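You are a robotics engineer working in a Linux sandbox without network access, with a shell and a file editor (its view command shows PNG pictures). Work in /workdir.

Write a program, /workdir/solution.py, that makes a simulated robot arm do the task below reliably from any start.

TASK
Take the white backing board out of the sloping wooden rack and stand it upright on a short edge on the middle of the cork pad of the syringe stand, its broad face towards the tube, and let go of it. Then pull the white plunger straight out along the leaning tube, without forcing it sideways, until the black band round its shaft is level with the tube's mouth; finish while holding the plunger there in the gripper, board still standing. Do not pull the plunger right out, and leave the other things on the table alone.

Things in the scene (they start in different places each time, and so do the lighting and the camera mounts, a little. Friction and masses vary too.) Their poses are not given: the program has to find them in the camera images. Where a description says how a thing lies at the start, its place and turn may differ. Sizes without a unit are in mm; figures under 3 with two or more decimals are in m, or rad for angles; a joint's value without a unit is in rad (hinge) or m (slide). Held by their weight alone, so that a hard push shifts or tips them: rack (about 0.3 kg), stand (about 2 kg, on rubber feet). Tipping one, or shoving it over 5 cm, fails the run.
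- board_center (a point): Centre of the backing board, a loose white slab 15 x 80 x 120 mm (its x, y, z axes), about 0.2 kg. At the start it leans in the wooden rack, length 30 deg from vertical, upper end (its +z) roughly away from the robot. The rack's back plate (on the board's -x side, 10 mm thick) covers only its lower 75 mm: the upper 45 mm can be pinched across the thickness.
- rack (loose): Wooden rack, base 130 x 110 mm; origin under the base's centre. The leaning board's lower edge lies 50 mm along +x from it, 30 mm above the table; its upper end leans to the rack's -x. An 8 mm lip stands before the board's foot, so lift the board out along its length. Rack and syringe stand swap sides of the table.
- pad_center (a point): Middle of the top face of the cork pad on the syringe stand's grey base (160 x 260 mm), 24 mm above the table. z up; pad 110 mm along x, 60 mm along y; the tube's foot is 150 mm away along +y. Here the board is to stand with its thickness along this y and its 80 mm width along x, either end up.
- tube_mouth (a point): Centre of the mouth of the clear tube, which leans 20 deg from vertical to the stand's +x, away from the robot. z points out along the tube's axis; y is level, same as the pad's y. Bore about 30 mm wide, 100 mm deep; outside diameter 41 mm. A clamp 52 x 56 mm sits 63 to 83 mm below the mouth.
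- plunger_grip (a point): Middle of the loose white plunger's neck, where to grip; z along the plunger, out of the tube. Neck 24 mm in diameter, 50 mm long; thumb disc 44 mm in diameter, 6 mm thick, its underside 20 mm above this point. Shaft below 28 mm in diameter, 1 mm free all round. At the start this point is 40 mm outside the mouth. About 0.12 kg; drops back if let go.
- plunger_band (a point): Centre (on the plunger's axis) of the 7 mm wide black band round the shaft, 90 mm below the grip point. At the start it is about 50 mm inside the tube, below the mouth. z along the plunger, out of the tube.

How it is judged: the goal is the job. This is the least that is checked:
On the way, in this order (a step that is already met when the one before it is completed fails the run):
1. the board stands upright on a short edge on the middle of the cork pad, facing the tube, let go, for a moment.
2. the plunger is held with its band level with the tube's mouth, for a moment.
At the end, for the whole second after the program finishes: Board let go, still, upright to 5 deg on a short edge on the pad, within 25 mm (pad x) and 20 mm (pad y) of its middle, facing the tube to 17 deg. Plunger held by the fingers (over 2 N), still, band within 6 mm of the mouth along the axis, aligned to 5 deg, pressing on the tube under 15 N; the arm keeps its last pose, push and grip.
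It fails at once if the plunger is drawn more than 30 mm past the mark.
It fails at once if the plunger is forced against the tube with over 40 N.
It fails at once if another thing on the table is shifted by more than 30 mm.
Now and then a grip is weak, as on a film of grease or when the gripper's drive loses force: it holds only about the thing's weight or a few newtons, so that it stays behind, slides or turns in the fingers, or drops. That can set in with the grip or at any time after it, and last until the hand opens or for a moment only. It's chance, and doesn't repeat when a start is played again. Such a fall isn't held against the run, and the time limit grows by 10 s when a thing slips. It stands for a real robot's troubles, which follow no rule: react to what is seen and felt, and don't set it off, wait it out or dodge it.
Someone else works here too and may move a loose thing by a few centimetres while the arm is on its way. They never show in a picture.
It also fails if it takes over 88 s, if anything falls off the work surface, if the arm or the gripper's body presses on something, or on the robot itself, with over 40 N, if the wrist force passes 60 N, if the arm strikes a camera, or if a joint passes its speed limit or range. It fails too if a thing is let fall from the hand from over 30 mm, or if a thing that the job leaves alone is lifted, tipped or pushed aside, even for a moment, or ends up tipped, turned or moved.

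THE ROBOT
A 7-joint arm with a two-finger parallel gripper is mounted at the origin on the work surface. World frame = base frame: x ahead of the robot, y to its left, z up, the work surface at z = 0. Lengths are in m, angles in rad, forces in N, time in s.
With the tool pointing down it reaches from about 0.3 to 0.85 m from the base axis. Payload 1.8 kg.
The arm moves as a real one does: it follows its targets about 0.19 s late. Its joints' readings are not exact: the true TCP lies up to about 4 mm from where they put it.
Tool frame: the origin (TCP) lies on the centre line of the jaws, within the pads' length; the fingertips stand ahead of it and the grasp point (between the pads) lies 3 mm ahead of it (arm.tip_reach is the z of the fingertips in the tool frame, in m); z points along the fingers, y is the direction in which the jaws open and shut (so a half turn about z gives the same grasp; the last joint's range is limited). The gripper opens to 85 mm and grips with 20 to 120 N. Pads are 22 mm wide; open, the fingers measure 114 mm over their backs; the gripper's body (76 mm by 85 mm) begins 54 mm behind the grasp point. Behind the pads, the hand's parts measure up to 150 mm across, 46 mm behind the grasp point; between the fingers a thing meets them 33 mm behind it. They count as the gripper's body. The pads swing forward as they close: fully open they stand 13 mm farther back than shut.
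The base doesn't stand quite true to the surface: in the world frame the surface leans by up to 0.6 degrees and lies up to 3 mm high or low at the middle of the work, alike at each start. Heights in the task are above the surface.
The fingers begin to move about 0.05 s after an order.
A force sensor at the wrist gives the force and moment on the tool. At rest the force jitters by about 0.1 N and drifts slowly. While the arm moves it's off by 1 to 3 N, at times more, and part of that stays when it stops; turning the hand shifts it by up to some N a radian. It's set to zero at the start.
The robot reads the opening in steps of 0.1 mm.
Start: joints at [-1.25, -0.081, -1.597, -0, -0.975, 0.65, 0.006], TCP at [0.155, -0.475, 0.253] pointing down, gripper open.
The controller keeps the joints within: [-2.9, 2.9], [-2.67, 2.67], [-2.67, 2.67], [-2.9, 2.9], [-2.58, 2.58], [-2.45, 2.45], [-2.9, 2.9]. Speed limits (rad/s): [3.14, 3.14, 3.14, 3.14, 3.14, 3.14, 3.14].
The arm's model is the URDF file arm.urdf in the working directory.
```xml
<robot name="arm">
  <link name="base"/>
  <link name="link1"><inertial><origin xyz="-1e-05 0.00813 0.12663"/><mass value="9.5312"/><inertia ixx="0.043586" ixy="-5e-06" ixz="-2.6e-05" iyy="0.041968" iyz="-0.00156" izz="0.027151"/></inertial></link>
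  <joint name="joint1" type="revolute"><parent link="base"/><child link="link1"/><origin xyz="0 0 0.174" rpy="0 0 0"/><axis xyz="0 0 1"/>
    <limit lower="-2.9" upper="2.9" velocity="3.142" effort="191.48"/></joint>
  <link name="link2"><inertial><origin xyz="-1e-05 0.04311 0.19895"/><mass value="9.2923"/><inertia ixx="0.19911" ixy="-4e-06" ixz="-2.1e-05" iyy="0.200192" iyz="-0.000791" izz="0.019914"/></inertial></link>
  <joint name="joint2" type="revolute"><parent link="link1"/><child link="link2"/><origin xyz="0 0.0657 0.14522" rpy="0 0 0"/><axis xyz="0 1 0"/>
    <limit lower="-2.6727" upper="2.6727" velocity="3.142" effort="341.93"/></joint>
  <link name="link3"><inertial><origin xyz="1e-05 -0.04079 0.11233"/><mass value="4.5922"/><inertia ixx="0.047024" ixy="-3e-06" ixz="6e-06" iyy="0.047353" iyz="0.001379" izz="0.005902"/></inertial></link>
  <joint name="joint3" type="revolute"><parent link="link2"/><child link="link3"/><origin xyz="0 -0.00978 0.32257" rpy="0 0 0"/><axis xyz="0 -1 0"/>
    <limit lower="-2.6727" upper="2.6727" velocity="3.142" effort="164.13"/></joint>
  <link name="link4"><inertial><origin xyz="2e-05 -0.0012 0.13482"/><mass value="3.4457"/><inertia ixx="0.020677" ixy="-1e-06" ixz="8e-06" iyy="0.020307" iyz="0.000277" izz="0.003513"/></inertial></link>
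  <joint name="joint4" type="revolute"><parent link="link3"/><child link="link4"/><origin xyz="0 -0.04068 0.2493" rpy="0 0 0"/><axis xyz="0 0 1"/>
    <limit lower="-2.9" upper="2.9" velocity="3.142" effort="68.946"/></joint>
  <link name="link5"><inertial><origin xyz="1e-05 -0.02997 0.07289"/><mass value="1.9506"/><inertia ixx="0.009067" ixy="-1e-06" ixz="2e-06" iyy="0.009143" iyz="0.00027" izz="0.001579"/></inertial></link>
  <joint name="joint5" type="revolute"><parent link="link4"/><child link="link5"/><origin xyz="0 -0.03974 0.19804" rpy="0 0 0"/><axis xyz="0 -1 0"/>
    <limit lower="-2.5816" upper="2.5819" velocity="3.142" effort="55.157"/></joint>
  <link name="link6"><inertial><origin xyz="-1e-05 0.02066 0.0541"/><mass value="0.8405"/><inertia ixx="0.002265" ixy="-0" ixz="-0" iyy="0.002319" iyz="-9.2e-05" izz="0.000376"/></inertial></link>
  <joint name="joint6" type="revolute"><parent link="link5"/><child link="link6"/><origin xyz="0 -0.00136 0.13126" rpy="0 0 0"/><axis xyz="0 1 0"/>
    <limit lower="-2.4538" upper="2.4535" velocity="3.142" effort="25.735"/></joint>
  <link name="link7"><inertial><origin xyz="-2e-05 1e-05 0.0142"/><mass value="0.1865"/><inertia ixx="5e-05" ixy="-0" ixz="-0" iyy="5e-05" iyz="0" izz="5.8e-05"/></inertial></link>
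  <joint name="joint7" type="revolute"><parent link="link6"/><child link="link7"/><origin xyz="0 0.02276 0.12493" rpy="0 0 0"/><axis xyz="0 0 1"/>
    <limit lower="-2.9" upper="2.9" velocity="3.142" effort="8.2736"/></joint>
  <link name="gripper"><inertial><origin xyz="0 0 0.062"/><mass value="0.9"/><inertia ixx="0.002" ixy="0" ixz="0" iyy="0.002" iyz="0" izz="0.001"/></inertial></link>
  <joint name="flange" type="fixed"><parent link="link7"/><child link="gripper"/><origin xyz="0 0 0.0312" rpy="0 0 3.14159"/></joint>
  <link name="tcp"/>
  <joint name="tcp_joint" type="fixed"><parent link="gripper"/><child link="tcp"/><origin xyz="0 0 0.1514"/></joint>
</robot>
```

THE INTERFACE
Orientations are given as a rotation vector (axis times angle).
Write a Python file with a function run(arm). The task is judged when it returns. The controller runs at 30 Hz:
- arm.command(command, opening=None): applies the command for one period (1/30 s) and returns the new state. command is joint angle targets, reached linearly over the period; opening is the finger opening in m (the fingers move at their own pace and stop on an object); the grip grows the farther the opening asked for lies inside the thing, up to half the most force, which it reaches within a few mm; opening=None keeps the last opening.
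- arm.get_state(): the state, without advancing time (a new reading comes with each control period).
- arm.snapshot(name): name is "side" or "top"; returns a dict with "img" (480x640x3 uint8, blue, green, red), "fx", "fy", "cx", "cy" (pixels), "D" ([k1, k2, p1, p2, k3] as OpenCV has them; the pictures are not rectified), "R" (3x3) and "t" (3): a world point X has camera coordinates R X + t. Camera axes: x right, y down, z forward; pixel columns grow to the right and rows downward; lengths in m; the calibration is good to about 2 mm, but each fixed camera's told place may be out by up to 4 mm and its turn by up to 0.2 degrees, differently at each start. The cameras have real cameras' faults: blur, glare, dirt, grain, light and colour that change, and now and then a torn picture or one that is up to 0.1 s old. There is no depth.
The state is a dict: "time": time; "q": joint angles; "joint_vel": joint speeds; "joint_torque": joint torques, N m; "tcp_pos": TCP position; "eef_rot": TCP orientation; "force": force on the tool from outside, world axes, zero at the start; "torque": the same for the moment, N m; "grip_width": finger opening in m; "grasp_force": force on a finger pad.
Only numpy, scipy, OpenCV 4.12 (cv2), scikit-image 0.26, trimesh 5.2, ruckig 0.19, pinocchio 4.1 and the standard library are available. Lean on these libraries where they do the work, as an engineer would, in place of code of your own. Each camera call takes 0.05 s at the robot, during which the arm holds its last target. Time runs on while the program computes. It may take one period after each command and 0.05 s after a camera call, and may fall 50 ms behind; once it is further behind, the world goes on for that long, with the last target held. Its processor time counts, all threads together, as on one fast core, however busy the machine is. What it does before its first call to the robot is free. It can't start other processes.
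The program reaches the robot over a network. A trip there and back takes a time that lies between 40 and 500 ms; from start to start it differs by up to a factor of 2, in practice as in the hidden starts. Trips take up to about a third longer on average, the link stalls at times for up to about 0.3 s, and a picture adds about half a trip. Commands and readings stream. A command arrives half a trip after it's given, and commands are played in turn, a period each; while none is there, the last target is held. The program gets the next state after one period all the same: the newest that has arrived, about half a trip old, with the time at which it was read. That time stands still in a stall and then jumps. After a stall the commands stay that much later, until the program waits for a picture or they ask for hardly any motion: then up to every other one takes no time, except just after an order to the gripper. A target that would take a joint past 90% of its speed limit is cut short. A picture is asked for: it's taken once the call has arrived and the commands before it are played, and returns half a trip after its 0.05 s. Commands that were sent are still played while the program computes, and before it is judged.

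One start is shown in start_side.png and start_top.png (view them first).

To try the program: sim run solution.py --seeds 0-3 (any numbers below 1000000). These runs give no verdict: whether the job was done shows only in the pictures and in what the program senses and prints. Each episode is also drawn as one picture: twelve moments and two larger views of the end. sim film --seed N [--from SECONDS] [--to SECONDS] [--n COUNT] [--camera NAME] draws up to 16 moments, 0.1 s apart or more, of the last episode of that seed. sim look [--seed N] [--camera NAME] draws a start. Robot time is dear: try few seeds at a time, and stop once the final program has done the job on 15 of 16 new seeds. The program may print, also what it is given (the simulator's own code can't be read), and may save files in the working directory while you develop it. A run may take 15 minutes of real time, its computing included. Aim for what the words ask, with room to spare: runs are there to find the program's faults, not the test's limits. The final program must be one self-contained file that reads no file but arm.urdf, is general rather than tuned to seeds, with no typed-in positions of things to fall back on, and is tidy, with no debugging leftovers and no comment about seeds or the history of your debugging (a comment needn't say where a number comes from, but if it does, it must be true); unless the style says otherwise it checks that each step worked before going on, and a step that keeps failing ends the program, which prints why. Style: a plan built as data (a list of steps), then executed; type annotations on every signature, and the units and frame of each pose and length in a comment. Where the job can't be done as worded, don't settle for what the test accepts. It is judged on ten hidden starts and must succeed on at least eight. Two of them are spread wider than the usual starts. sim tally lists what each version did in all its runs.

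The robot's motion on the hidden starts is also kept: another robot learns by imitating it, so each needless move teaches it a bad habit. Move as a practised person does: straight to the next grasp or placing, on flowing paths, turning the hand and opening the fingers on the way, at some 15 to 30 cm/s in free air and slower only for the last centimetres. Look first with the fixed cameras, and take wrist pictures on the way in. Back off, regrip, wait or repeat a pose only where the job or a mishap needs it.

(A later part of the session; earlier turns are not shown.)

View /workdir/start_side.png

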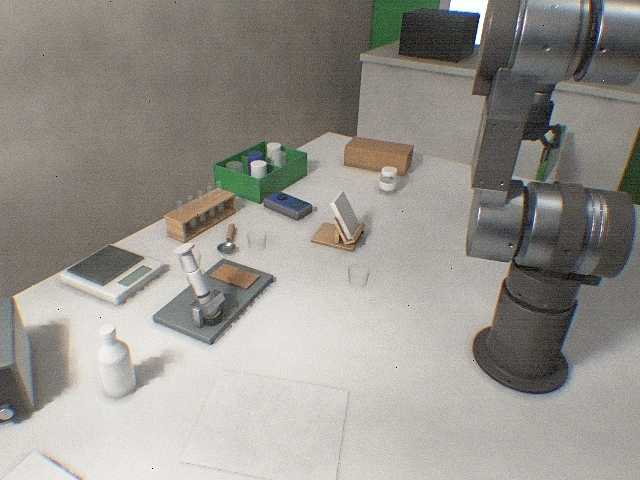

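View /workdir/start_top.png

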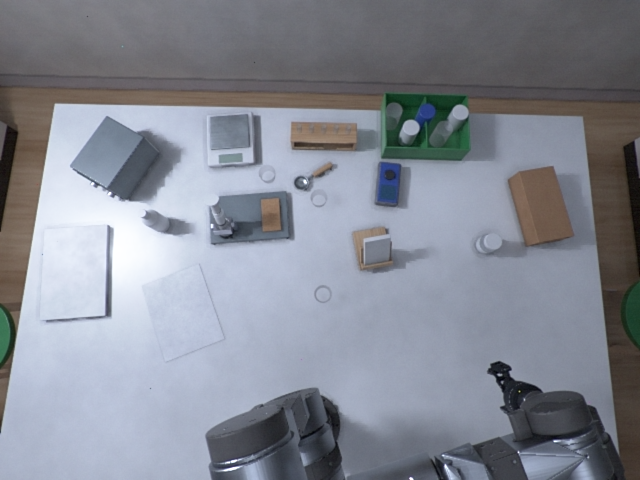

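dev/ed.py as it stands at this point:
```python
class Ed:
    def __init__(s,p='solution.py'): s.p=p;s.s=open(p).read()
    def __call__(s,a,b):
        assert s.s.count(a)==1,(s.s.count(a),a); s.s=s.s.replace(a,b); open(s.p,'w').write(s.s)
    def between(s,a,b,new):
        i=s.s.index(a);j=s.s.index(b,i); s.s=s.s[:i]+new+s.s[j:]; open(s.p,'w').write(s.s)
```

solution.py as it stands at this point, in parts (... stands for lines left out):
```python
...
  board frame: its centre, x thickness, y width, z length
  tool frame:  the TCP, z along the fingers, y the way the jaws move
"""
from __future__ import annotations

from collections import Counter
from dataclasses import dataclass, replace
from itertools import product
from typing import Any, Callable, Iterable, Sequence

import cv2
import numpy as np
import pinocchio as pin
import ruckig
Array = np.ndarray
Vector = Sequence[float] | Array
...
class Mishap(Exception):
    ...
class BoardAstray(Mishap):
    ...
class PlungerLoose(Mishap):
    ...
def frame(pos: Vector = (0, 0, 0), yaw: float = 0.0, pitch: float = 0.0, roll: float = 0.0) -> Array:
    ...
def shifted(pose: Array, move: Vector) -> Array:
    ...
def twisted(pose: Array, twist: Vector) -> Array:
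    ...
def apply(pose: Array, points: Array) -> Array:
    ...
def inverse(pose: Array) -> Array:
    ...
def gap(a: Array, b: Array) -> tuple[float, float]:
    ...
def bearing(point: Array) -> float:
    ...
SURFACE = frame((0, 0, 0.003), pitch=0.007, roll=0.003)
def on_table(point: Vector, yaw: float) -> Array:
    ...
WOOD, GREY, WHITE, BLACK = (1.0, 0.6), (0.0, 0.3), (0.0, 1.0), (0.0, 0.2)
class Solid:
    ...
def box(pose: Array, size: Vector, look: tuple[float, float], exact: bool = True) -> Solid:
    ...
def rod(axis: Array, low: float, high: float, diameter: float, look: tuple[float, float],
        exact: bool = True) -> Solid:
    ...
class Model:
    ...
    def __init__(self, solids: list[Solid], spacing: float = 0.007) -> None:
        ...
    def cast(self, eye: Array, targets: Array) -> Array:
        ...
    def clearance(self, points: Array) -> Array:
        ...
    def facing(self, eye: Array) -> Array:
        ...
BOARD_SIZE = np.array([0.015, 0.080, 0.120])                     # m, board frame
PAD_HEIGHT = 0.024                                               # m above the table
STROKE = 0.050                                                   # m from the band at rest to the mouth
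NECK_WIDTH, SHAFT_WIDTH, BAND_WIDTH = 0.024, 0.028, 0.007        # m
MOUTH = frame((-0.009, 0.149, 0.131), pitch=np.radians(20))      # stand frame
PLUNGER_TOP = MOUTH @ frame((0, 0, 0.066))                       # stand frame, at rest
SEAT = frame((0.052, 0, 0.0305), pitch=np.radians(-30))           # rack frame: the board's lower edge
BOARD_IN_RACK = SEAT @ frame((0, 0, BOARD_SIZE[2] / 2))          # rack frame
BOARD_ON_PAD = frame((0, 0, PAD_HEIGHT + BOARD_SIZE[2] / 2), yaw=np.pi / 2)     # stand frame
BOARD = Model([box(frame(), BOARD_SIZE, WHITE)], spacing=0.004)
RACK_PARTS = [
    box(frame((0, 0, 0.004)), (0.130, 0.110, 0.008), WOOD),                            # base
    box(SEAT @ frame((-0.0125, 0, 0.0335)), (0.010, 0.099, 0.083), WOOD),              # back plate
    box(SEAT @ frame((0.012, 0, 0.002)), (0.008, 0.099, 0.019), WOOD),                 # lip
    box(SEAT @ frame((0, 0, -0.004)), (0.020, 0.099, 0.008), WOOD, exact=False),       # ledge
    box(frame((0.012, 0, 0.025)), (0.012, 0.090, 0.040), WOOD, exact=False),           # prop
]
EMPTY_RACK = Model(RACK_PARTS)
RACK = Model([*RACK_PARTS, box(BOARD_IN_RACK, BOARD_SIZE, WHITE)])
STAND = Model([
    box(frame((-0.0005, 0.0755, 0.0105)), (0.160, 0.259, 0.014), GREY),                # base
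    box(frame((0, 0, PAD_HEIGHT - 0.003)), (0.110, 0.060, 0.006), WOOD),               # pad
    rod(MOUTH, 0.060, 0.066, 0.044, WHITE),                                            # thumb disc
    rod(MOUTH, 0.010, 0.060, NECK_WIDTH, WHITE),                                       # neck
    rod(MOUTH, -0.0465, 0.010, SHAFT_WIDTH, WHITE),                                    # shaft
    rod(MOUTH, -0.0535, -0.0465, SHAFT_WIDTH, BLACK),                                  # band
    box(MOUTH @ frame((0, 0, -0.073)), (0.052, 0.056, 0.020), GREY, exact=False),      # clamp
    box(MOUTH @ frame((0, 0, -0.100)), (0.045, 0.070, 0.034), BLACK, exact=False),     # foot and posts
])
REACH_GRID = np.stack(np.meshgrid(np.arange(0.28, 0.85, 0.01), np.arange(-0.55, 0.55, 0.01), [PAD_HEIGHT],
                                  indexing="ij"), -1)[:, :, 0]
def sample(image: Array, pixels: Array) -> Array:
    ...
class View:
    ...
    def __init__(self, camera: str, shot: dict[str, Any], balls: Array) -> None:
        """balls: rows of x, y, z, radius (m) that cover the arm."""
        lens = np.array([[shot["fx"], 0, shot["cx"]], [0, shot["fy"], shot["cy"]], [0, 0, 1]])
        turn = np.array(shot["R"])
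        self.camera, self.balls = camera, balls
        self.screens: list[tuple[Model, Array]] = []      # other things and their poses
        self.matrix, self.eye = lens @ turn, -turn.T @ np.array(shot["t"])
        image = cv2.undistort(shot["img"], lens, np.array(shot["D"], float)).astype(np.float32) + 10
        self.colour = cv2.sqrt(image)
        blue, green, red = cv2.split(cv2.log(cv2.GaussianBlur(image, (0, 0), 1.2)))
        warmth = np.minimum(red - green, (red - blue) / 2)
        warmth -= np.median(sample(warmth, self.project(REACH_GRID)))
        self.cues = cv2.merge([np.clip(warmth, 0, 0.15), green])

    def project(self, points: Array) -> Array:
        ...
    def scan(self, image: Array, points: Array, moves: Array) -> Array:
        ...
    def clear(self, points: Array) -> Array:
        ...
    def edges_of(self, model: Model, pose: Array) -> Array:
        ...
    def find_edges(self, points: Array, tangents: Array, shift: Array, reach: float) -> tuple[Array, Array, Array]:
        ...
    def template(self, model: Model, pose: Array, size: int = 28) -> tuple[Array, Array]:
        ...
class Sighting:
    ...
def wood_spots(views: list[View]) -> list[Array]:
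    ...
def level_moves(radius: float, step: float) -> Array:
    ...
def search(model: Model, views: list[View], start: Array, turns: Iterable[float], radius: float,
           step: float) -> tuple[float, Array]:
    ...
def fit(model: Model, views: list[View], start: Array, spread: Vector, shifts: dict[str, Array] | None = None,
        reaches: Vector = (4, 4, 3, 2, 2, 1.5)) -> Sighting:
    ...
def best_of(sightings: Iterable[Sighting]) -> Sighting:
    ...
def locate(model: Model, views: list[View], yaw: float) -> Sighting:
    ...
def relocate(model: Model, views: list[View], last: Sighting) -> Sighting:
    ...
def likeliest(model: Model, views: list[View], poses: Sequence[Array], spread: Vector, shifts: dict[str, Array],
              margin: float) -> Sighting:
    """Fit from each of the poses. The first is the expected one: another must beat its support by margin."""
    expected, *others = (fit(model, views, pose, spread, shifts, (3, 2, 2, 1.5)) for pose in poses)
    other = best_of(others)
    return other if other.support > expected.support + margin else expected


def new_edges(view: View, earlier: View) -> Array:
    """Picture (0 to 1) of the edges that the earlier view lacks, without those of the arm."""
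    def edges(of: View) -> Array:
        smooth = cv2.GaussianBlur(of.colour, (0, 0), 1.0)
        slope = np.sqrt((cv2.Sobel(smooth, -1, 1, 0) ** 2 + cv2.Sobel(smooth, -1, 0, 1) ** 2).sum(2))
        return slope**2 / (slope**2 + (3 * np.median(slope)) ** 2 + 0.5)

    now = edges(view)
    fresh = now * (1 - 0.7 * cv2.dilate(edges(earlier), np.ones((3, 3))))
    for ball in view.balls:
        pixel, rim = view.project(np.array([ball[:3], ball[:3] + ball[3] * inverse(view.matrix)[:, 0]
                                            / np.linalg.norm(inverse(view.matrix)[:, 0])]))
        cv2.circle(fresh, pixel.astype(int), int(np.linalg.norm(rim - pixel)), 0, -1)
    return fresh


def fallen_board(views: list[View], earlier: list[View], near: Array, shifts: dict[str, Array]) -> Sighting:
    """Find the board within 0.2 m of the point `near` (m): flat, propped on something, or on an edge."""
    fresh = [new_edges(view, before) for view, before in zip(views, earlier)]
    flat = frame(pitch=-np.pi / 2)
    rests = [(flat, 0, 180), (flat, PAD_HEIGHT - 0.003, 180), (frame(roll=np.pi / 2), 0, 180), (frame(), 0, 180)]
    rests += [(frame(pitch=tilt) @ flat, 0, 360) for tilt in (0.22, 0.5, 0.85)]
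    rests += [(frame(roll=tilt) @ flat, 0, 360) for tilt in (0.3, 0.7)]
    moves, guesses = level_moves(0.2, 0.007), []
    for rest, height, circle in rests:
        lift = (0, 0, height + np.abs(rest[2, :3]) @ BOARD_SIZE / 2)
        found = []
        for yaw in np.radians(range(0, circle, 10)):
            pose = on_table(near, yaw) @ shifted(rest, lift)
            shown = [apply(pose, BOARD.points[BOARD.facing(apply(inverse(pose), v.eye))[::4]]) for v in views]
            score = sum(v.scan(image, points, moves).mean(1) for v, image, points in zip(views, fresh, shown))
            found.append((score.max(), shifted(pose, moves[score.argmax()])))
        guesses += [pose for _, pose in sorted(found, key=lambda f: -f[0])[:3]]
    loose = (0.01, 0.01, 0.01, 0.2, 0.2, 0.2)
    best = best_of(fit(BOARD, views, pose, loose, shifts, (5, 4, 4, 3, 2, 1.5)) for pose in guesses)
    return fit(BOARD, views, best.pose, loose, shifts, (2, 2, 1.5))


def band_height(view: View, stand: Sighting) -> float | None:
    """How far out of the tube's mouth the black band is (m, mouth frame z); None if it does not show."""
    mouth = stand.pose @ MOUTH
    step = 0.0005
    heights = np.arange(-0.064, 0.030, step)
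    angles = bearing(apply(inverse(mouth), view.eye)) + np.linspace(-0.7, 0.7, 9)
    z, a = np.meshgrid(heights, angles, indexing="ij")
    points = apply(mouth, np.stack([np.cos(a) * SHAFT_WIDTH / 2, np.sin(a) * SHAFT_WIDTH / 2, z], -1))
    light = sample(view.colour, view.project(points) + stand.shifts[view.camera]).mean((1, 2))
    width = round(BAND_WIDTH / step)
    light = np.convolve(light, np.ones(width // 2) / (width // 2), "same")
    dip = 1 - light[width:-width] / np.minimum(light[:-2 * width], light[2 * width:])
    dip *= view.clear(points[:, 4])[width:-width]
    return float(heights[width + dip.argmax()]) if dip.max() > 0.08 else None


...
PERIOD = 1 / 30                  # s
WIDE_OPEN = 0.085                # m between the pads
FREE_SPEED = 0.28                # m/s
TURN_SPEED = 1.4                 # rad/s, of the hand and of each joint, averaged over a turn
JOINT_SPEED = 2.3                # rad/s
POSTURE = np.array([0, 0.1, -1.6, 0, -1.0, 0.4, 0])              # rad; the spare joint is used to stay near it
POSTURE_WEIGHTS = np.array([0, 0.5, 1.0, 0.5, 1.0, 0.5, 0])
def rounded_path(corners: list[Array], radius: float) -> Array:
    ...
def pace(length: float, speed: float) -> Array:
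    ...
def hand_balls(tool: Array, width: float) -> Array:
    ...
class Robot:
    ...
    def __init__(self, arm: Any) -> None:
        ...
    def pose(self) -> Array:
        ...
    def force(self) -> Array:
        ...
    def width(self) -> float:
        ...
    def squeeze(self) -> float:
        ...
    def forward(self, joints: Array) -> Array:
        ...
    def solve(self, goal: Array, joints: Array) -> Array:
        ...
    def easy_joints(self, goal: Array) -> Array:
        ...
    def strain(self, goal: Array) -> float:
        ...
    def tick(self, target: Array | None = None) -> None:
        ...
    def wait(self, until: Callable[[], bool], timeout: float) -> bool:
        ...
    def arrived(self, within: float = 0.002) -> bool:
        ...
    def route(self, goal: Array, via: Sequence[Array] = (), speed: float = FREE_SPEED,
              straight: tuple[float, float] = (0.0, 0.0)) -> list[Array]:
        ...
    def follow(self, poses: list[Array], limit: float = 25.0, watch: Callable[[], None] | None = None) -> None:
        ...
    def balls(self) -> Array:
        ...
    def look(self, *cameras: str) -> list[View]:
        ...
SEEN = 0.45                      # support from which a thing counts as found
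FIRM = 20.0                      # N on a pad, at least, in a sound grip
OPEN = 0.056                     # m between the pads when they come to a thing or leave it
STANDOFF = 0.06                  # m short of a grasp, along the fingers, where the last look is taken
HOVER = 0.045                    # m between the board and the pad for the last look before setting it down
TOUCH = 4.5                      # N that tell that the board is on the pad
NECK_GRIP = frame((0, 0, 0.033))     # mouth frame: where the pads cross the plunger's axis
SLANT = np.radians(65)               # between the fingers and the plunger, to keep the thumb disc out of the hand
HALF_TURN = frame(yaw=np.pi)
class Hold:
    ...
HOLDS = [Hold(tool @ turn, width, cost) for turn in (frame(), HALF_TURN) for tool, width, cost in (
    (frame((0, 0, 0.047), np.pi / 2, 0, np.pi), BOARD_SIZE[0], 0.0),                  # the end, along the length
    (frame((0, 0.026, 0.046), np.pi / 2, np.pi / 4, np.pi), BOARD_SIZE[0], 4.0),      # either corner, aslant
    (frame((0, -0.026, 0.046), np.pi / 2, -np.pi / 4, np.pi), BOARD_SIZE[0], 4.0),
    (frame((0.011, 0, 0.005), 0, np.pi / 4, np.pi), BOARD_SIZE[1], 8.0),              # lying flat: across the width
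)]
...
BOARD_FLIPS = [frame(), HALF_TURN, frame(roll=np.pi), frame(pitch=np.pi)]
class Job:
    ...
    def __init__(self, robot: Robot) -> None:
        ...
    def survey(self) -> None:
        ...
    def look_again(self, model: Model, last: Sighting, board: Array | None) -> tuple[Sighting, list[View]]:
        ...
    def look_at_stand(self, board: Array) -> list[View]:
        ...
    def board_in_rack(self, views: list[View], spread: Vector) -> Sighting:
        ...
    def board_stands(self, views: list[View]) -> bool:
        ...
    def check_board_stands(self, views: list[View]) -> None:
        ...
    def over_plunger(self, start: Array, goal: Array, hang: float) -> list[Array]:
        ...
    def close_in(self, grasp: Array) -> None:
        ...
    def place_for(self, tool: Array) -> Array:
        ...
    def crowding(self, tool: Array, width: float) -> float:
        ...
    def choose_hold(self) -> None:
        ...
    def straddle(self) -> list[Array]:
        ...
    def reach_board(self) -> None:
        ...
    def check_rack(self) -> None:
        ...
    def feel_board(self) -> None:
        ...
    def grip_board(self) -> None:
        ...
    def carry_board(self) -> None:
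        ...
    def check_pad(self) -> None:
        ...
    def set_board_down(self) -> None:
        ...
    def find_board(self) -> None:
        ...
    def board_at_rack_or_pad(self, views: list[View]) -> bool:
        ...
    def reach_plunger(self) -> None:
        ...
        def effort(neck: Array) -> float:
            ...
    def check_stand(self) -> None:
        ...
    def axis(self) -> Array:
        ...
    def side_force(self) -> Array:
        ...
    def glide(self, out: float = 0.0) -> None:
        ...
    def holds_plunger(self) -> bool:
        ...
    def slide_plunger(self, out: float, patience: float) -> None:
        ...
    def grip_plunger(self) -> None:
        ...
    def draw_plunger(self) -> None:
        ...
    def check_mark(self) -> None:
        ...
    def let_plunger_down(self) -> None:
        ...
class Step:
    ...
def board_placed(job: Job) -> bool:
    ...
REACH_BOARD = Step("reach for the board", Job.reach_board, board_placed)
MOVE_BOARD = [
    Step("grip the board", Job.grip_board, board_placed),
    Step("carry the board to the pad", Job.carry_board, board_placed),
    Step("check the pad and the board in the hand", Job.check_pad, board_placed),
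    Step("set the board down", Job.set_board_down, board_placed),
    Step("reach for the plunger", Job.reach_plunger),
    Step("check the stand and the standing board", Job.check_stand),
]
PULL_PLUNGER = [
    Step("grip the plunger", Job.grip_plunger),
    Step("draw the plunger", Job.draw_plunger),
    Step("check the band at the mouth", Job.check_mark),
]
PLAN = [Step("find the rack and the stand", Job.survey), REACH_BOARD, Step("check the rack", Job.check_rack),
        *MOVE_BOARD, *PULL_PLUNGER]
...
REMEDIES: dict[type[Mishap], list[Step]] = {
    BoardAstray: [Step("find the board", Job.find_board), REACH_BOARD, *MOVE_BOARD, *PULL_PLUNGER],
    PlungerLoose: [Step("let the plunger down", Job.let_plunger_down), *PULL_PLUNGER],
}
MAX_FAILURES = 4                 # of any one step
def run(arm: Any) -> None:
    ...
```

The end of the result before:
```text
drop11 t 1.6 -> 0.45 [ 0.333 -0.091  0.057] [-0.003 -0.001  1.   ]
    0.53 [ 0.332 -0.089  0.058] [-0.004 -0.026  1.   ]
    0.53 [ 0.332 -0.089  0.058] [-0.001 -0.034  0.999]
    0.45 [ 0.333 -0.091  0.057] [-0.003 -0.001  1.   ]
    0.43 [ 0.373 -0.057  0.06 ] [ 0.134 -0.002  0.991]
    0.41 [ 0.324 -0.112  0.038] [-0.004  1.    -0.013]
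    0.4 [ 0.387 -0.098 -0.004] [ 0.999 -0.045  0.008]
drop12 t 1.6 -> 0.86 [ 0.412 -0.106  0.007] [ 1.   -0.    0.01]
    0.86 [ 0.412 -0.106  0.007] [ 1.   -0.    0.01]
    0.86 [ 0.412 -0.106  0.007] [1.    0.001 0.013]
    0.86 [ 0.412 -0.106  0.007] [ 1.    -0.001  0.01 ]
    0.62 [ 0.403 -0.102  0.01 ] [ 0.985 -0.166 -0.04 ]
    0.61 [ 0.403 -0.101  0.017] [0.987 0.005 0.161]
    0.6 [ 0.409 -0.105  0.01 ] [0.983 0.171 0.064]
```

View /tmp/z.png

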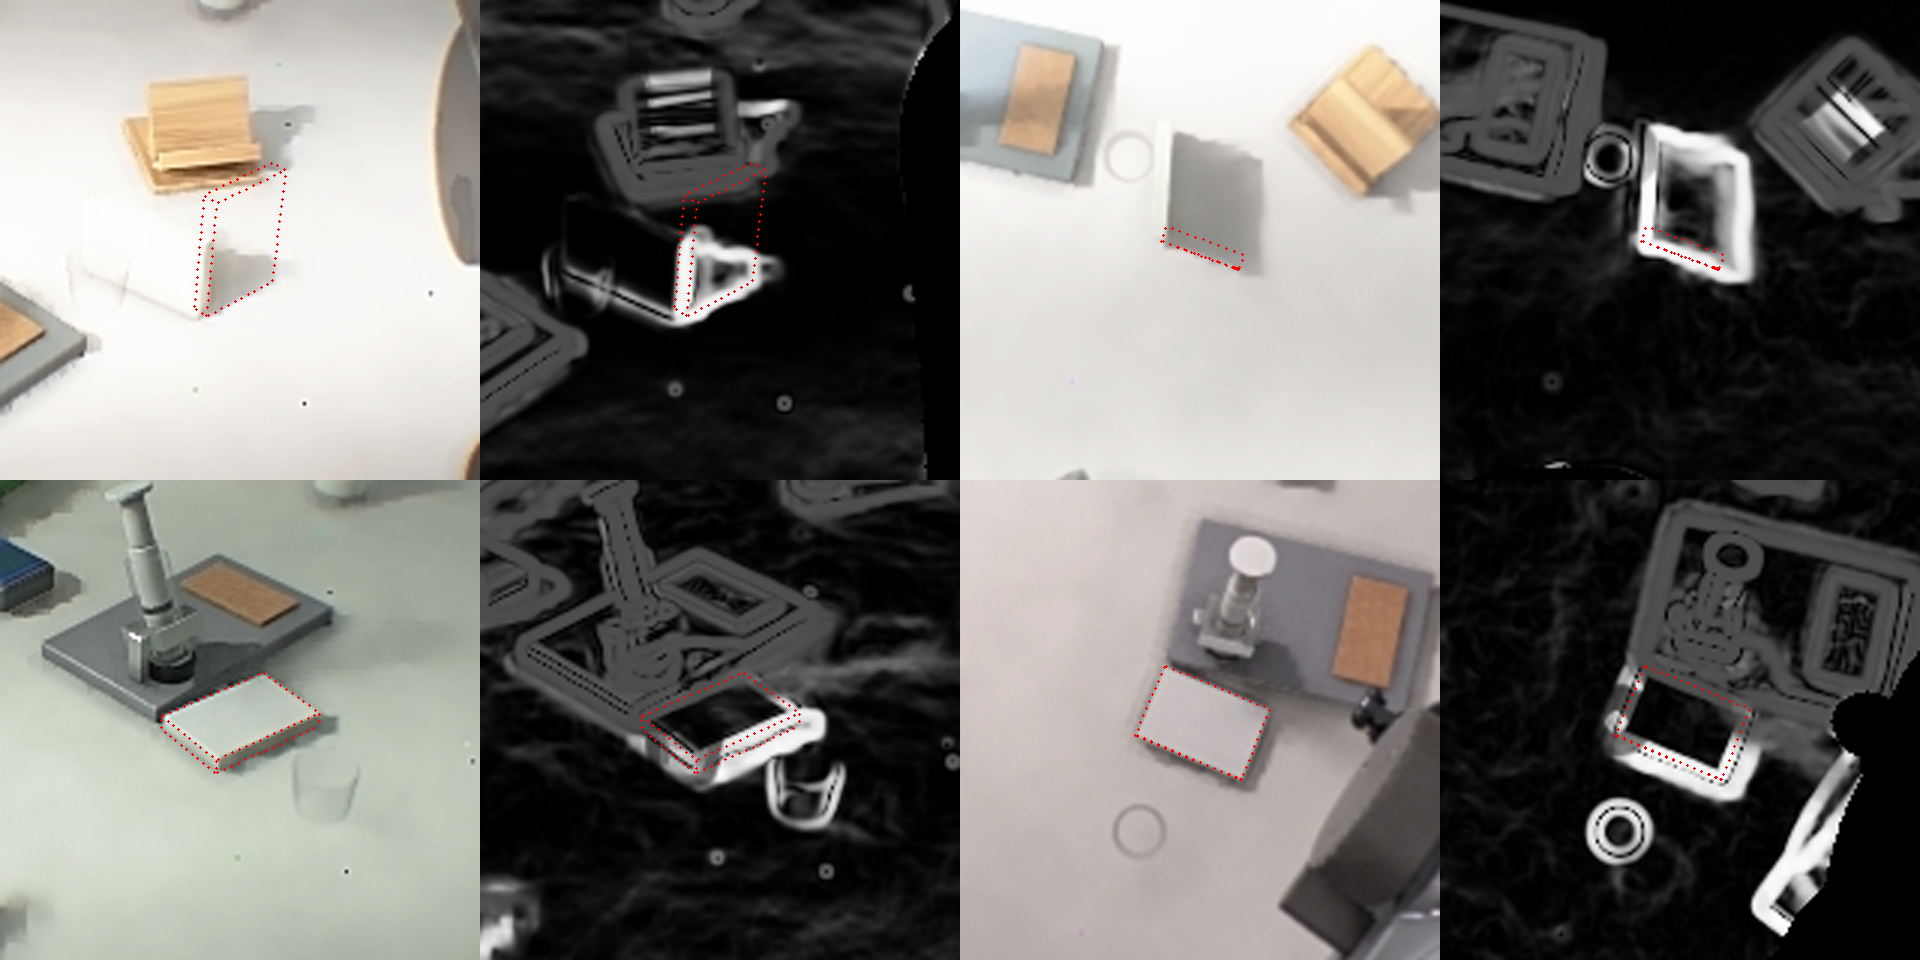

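```bash
cd /workdir; python - <<'E'
import sys; sys.path.insert(0,'dev')
from ed import Ed
e=Ed()
e.between("def new_edges","def fallen_board",'''def new_edges(view: View, earlier: View) -> Array:
    """Picture (0 to 1) of the edges that the earlier view lacks, without those of the arm."""
    def edges(of: View) -> Array:
        smooth = cv2.GaussianBlur(of.colour, (0, 0), 0.9)
        dx, dy = (np.int16(100 * cv2.Sobel(smooth, -1, *order)) for order in ((1, 0), (0, 1)))
        noise = float(np.median(np.abs(dx))) + 4
        return cv2.Canny(dx, dy, 5 * noise, 8 * noise, L2gradient=True) / np.float32(255)

    fresh = edges(view) * (1 - 0.7 * cv2.dilate(edges(earlier), np.ones((3, 3))))
    for ball in view.balls:
        radius = view.focal * ball[3] / np.linalg.norm(ball[:3] - view.eye)
        cv2.circle(fresh, view.project(ball[:3]).astype(int), int(radius), 0, -1)
    return cv2.GaussianBlur(cv2.dilate(fresh, np.ones((3, 3))), (0, 0), 0.8)


''')
e("self.camera, self.balls = camera, balls","self.camera, self.balls, self.focal = camera, balls, shot[\"fx\"]")
E
OMP_NUM_THREADS=1 python dev/fall.py drop11 drop12
```

View /tmp/z.png

```text
drop11 t 1.6 -> 0.42 [ 0.452 -0.241  0.054] [ 0.659 -0.095  0.746]
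    0.47 [ 0.452 -0.241  0.054] [ 0.658 -0.101  0.747]
    0.44 [ 0.451 -0.256  0.041] [0.578 0.003 0.816]
    0.43 [ 0.373 -0.057  0.06 ] [ 0.134 -0.002  0.991]
    0.43 [ 0.39  -0.058  0.057] [-0.    -0.013  1.   ]
    0.42 [ 0.452 -0.241  0.054] [ 0.659 -0.095  0.746]
    0.41 [ 0.393 -0.054  0.06 ] [0.011 0.052 0.999]
drop12 t 1.6 -> 0.85 [ 0.412 -0.106  0.007] [ 1.   -0.    0.01]
    0.87 [ 0.412 -0.106  0.007] [ 1.    -0.001  0.009]
    0.86 [ 0.412 -0.106  0.007] [ 1.    -0.001  0.01 ]
    0.86 [ 0.412 -0.106  0.007] [ 1.    -0.001  0.01 ]
    0.85 [ 0.412 -0.106  0.007] [ 1.   -0.    0.01]
    0.81 [ 0.412 -0.106  0.01 ] [ 0.996 -0.015  0.083]
    0.79 [ 0.412 -0.106  0.013] [0.993 0.019 0.118]
```

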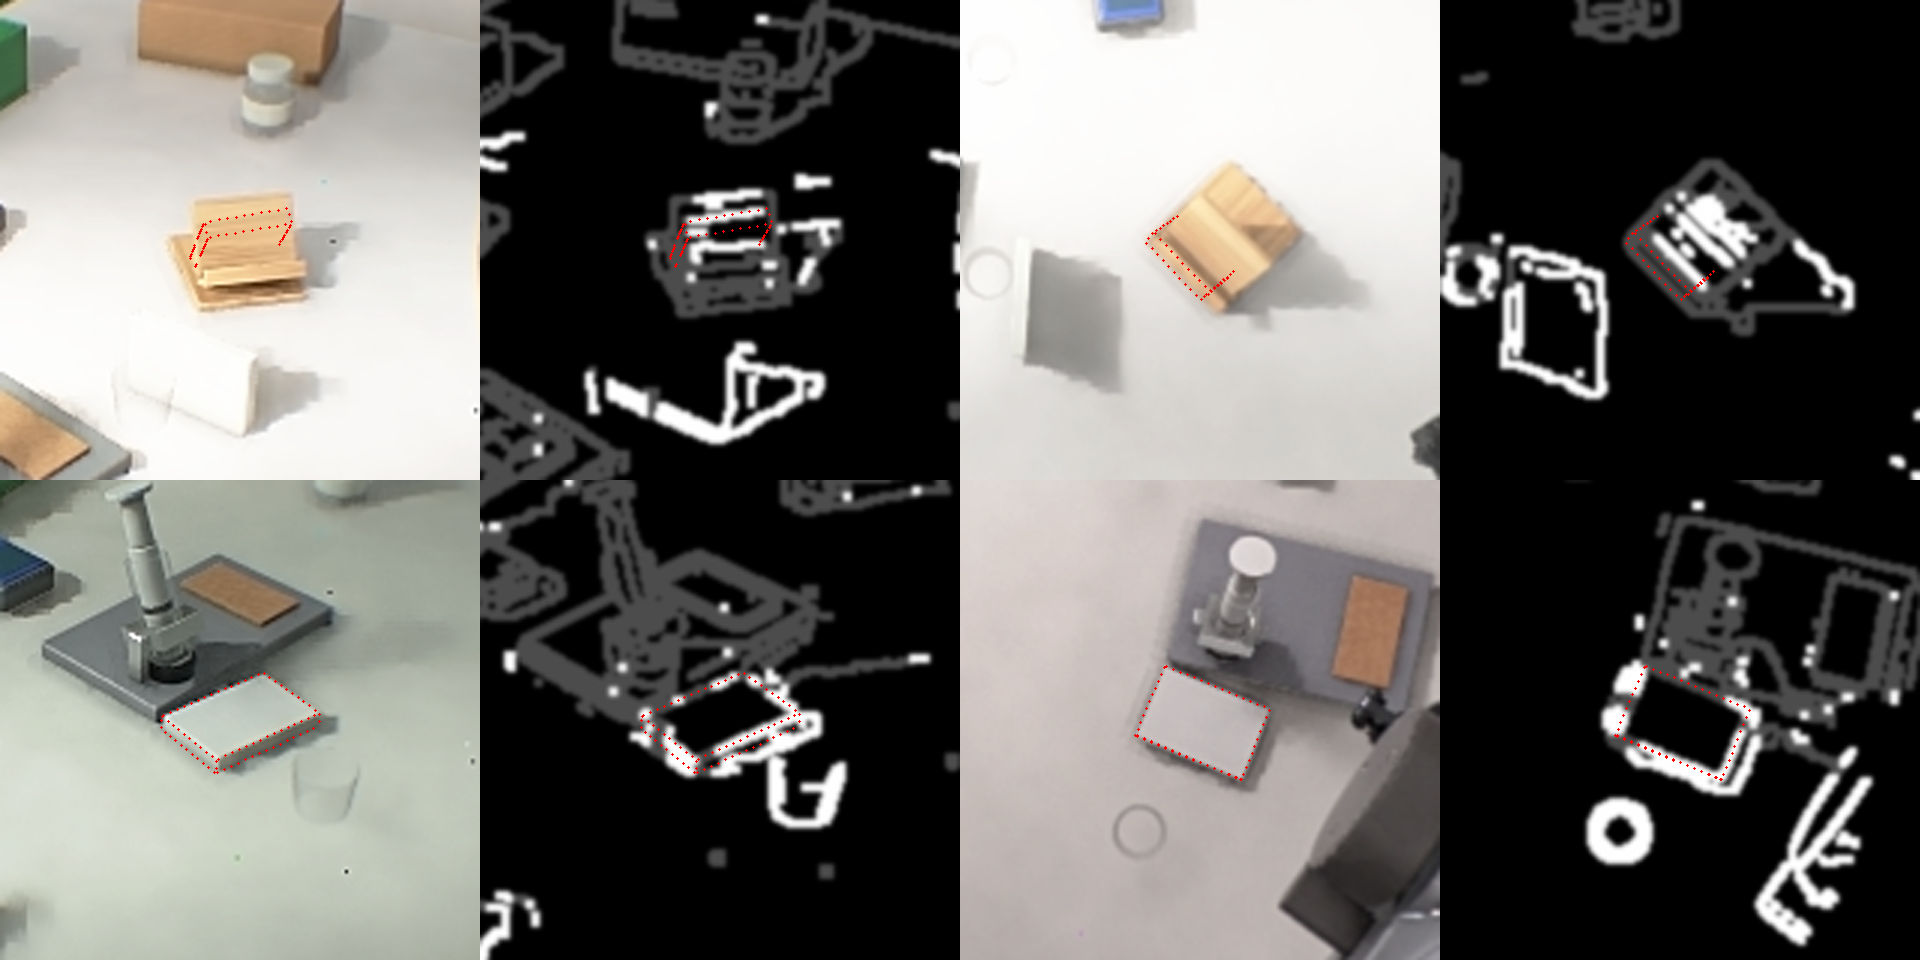

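```bash
cd /workdir; python - <<'E'
import sys; sys.path.insert(0,'dev')
from ed import Ed
e=Ed()
e.between("    moves, guesses = level_moves(0.2","def band_height",'''    moves, guesses = level_moves(0.2, 0.007), []
    core = BOARD.points[::25] * 0.7

    def possible(pose: Array) -> bool:
        return all(model.clearance(apply(inverse(at) @ pose, core)).min() > -0.002 for model, at in views[0].screens)

    for rest, height, circle in rests:
        lift = (0, 0, height + np.abs(rest[2, :3]) @ BOARD_SIZE / 2)
        found = []
        for yaw in np.radians(range(0, circle, 10)):
            pose = on_table(near, yaw) @ shifted(rest, lift)
            shown = [apply(pose, BOARD.points[BOARD.facing(apply(inverse(pose), v.eye))[::4]]) for v in views]
            score = sum(v.scan(image, points, moves).mean(1) for v, image, points in zip(views, fresh, shown))
            found += [(score[k], shifted(pose, moves[k])) for k in np.argsort(-score)[:4]]
        guesses += islice(filter(possible, (pose for _, pose in sorted(found, key=lambda f: -f[0]))), 6)
    loose = (0.01, 0.01, 0.01, 0.2, 0.2, 0.2)
    fits = [fit(BOARD, views, pose, loose, shifts, (5, 4, 3, 2, 1.5)) for pose in guesses]
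    return best_of([Sighting(frame(near), shifts, 0.0), *(seen for seen in fits if possible(seen.pose))])


''')
e("import product","import islice, product")
E
OMP_NUM_THREADS=1 python dev/fall.py drop11 drop12
```

```text
drop11 t 1.7 -> 0.45 [ 0.388 -0.063  0.052] [0.039 0.037 0.999]
    0.45 [ 0.388 -0.063  0.052] [0.039 0.037 0.999]
    0.44 [ 0.373 -0.059  0.057] [0.095 0.001 0.995]
    0.43 [ 0.389 -0.057  0.062] [0.011 0.036 0.999]
    0.43 [ 0.389 -0.057  0.056] [0.006 0.003 1.   ]
    0.42 [ 0.392 -0.057  0.056] [ 0.    -0.04   0.999]
    0.41 [ 0.394 -0.054  0.06 ] [0.011 0.052 0.999]
drop12 t 1.7 -> 0.9 [ 0.412 -0.106  0.008] [ 1.    -0.007 -0.027]
    0.9 [ 0.412 -0.106  0.008] [ 1.    -0.007 -0.027]
    0.87 [ 0.412 -0.106  0.007] [ 1.    -0.001  0.009]
    0.87 [ 0.412 -0.106  0.007] [ 1.    -0.001  0.01 ]
    0.86 [ 0.412 -0.106  0.007] [ 1.    -0.001  0.009]
    0.86 [ 0.412 -0.106  0.007] [ 1.    -0.001  0.01 ]
    0.86 [ 0.412 -0.106  0.007] [ 1.   -0.    0.01]
```

```bash
cd /workdir; cat >> dev/fall.py <<'E'
if name=='drop11':
    L=[fit(BOARD,V,on_table((x,y),np.pi/2+a)@frame((0,0,.04),roll=np.pi/2),(0.01,0.01,0.01,.2,.2,.2),st.shifts,(5,4,3,2,1.5)) for x in np.arange(.38,.44,.01) for y in np.arange(-.07,-.02,.01) for a in (-.1,0,.1)]
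    for x in sorted(L,key=lambda x:-x.support)[:4]:print('  true?',round(x.support,2),x.pose[:3,3],x.pose[2,:3],x.pose[:3,2],near)
E
OMP_NUM_THREADS=1 python dev/fall.py drop11 | tail -4
```

```text
  true? 0.56 [ 0.393 -0.065  0.027] [ 0.002  1.    -0.001] [ 0.996 -0.088 -0.001] [ 0.491 -0.055  0.24 ]
  true? 0.55 [ 0.402 -0.051  0.035] [ 0.004  1.    -0.014] [ 0.998 -0.069 -0.014] [ 0.491 -0.055  0.24 ]
  true? 0.54 [ 0.402 -0.051  0.041] [-0.004  1.     0.013] [ 0.998 -0.063  0.013] [ 0.491 -0.055  0.24 ]
  true? 0.54 [ 0.402 -0.051  0.041] [-0.004  1.     0.012] [ 0.998 -0.063  0.012] [ 0.491 -0.055  0.24 ]
```

```bash
cd /workdir; python - <<'E'
import sys; sys.path.insert(0,'dev')
from ed import Ed
e=Ed()
e("5 * noise, 8 * noise","2.5 * noise, 5 * noise")
e("np.median(np.abs(dx))) + 4","np.median(np.abs(dx))) + 2")
e("loose = (0.01, 0.01, 0.01, 0.2, 0.2, 0.2)","loose = (0.004, 0.004, 0.004, 0.1, 0.1, 0.1)")
e("        return all(model.clearance(apply(inverse(at) @ pose, core)).min() > -0.002 for model, at in views[0].screens)",
"""        \"\"\"Whether a board at this pose is outside the table and the other known things.\"\"\"
        return apply(inverse(SURFACE) @ pose, BOARD.points)[:, 2].min() > -0.005 and all(
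            model.clearance(apply(inverse(at) @ pose, core)).min() > -0.002 for model, at in views[0].screens)""")
E
OMP_NUM_THREADS=1 python dev/fall.py drop12 drop11
```

```text
drop12 t 1.7 -> 0.9 [ 0.412 -0.107  0.008] [ 1.    -0.006 -0.027]
    0.9 [ 0.412 -0.107  0.008] [ 1.    -0.006 -0.027]
    0.86 [ 0.412 -0.106  0.007] [ 1.    -0.001  0.009]
    0.86 [ 0.412 -0.106  0.007] [ 1.   -0.    0.01]
    0.86 [ 0.412 -0.106  0.007] [ 1.   -0.    0.01]
    0.85 [ 0.412 -0.106  0.007] [ 1.   -0.    0.01]
    0.85 [ 0.412 -0.106  0.007] [ 1.    -0.     0.011]
drop11 t 1.8 -> 0.45 [ 0.373 -0.059  0.056] [0.091 0.001 0.996]
    0.45 [ 0.373 -0.059  0.056] [0.091 0.001 0.996]
    0.44 [ 0.389 -0.057  0.062] [0.009 0.019 1.   ]
    0.42 [ 0.392 -0.057  0.057] [-0.002 -0.04   0.999]
    0.42 [ 0.387 -0.061  0.055] [0.069 0.039 0.997]
    0.4 [ 0.393 -0.054  0.06 ] [0.011 0.051 0.999]
    0.4 [ 0.395 -0.057  0.061] [0.009 0.029 1.   ]
  true? 0.56 [ 0.393 -0.065  0.027] [ 0.002  1.    -0.001] [ 0.996 -0.088 -0.001] [ 0.491 -0.055  0.24 ]
  true? 0.55 [ 0.402 -0.051  0.035] [ 0.004  1.    -0.014] [ 0.998 -0.069 -0.014] [ 0.491 -0.055  0.24 ]
  true? 0.54 [ 0.402 -0.051  0.041] [-0.004  1.     0.013] [ 0.998 -0.063  0.013] [ 0.491 -0.055  0.24 ]
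  true? 0.54 [ 0.402 -0.051  0.041] [-0.004  1.     0.012] [ 0.998 -0.063  0.012] [ 0.491 -0.055  0.24 ]
```

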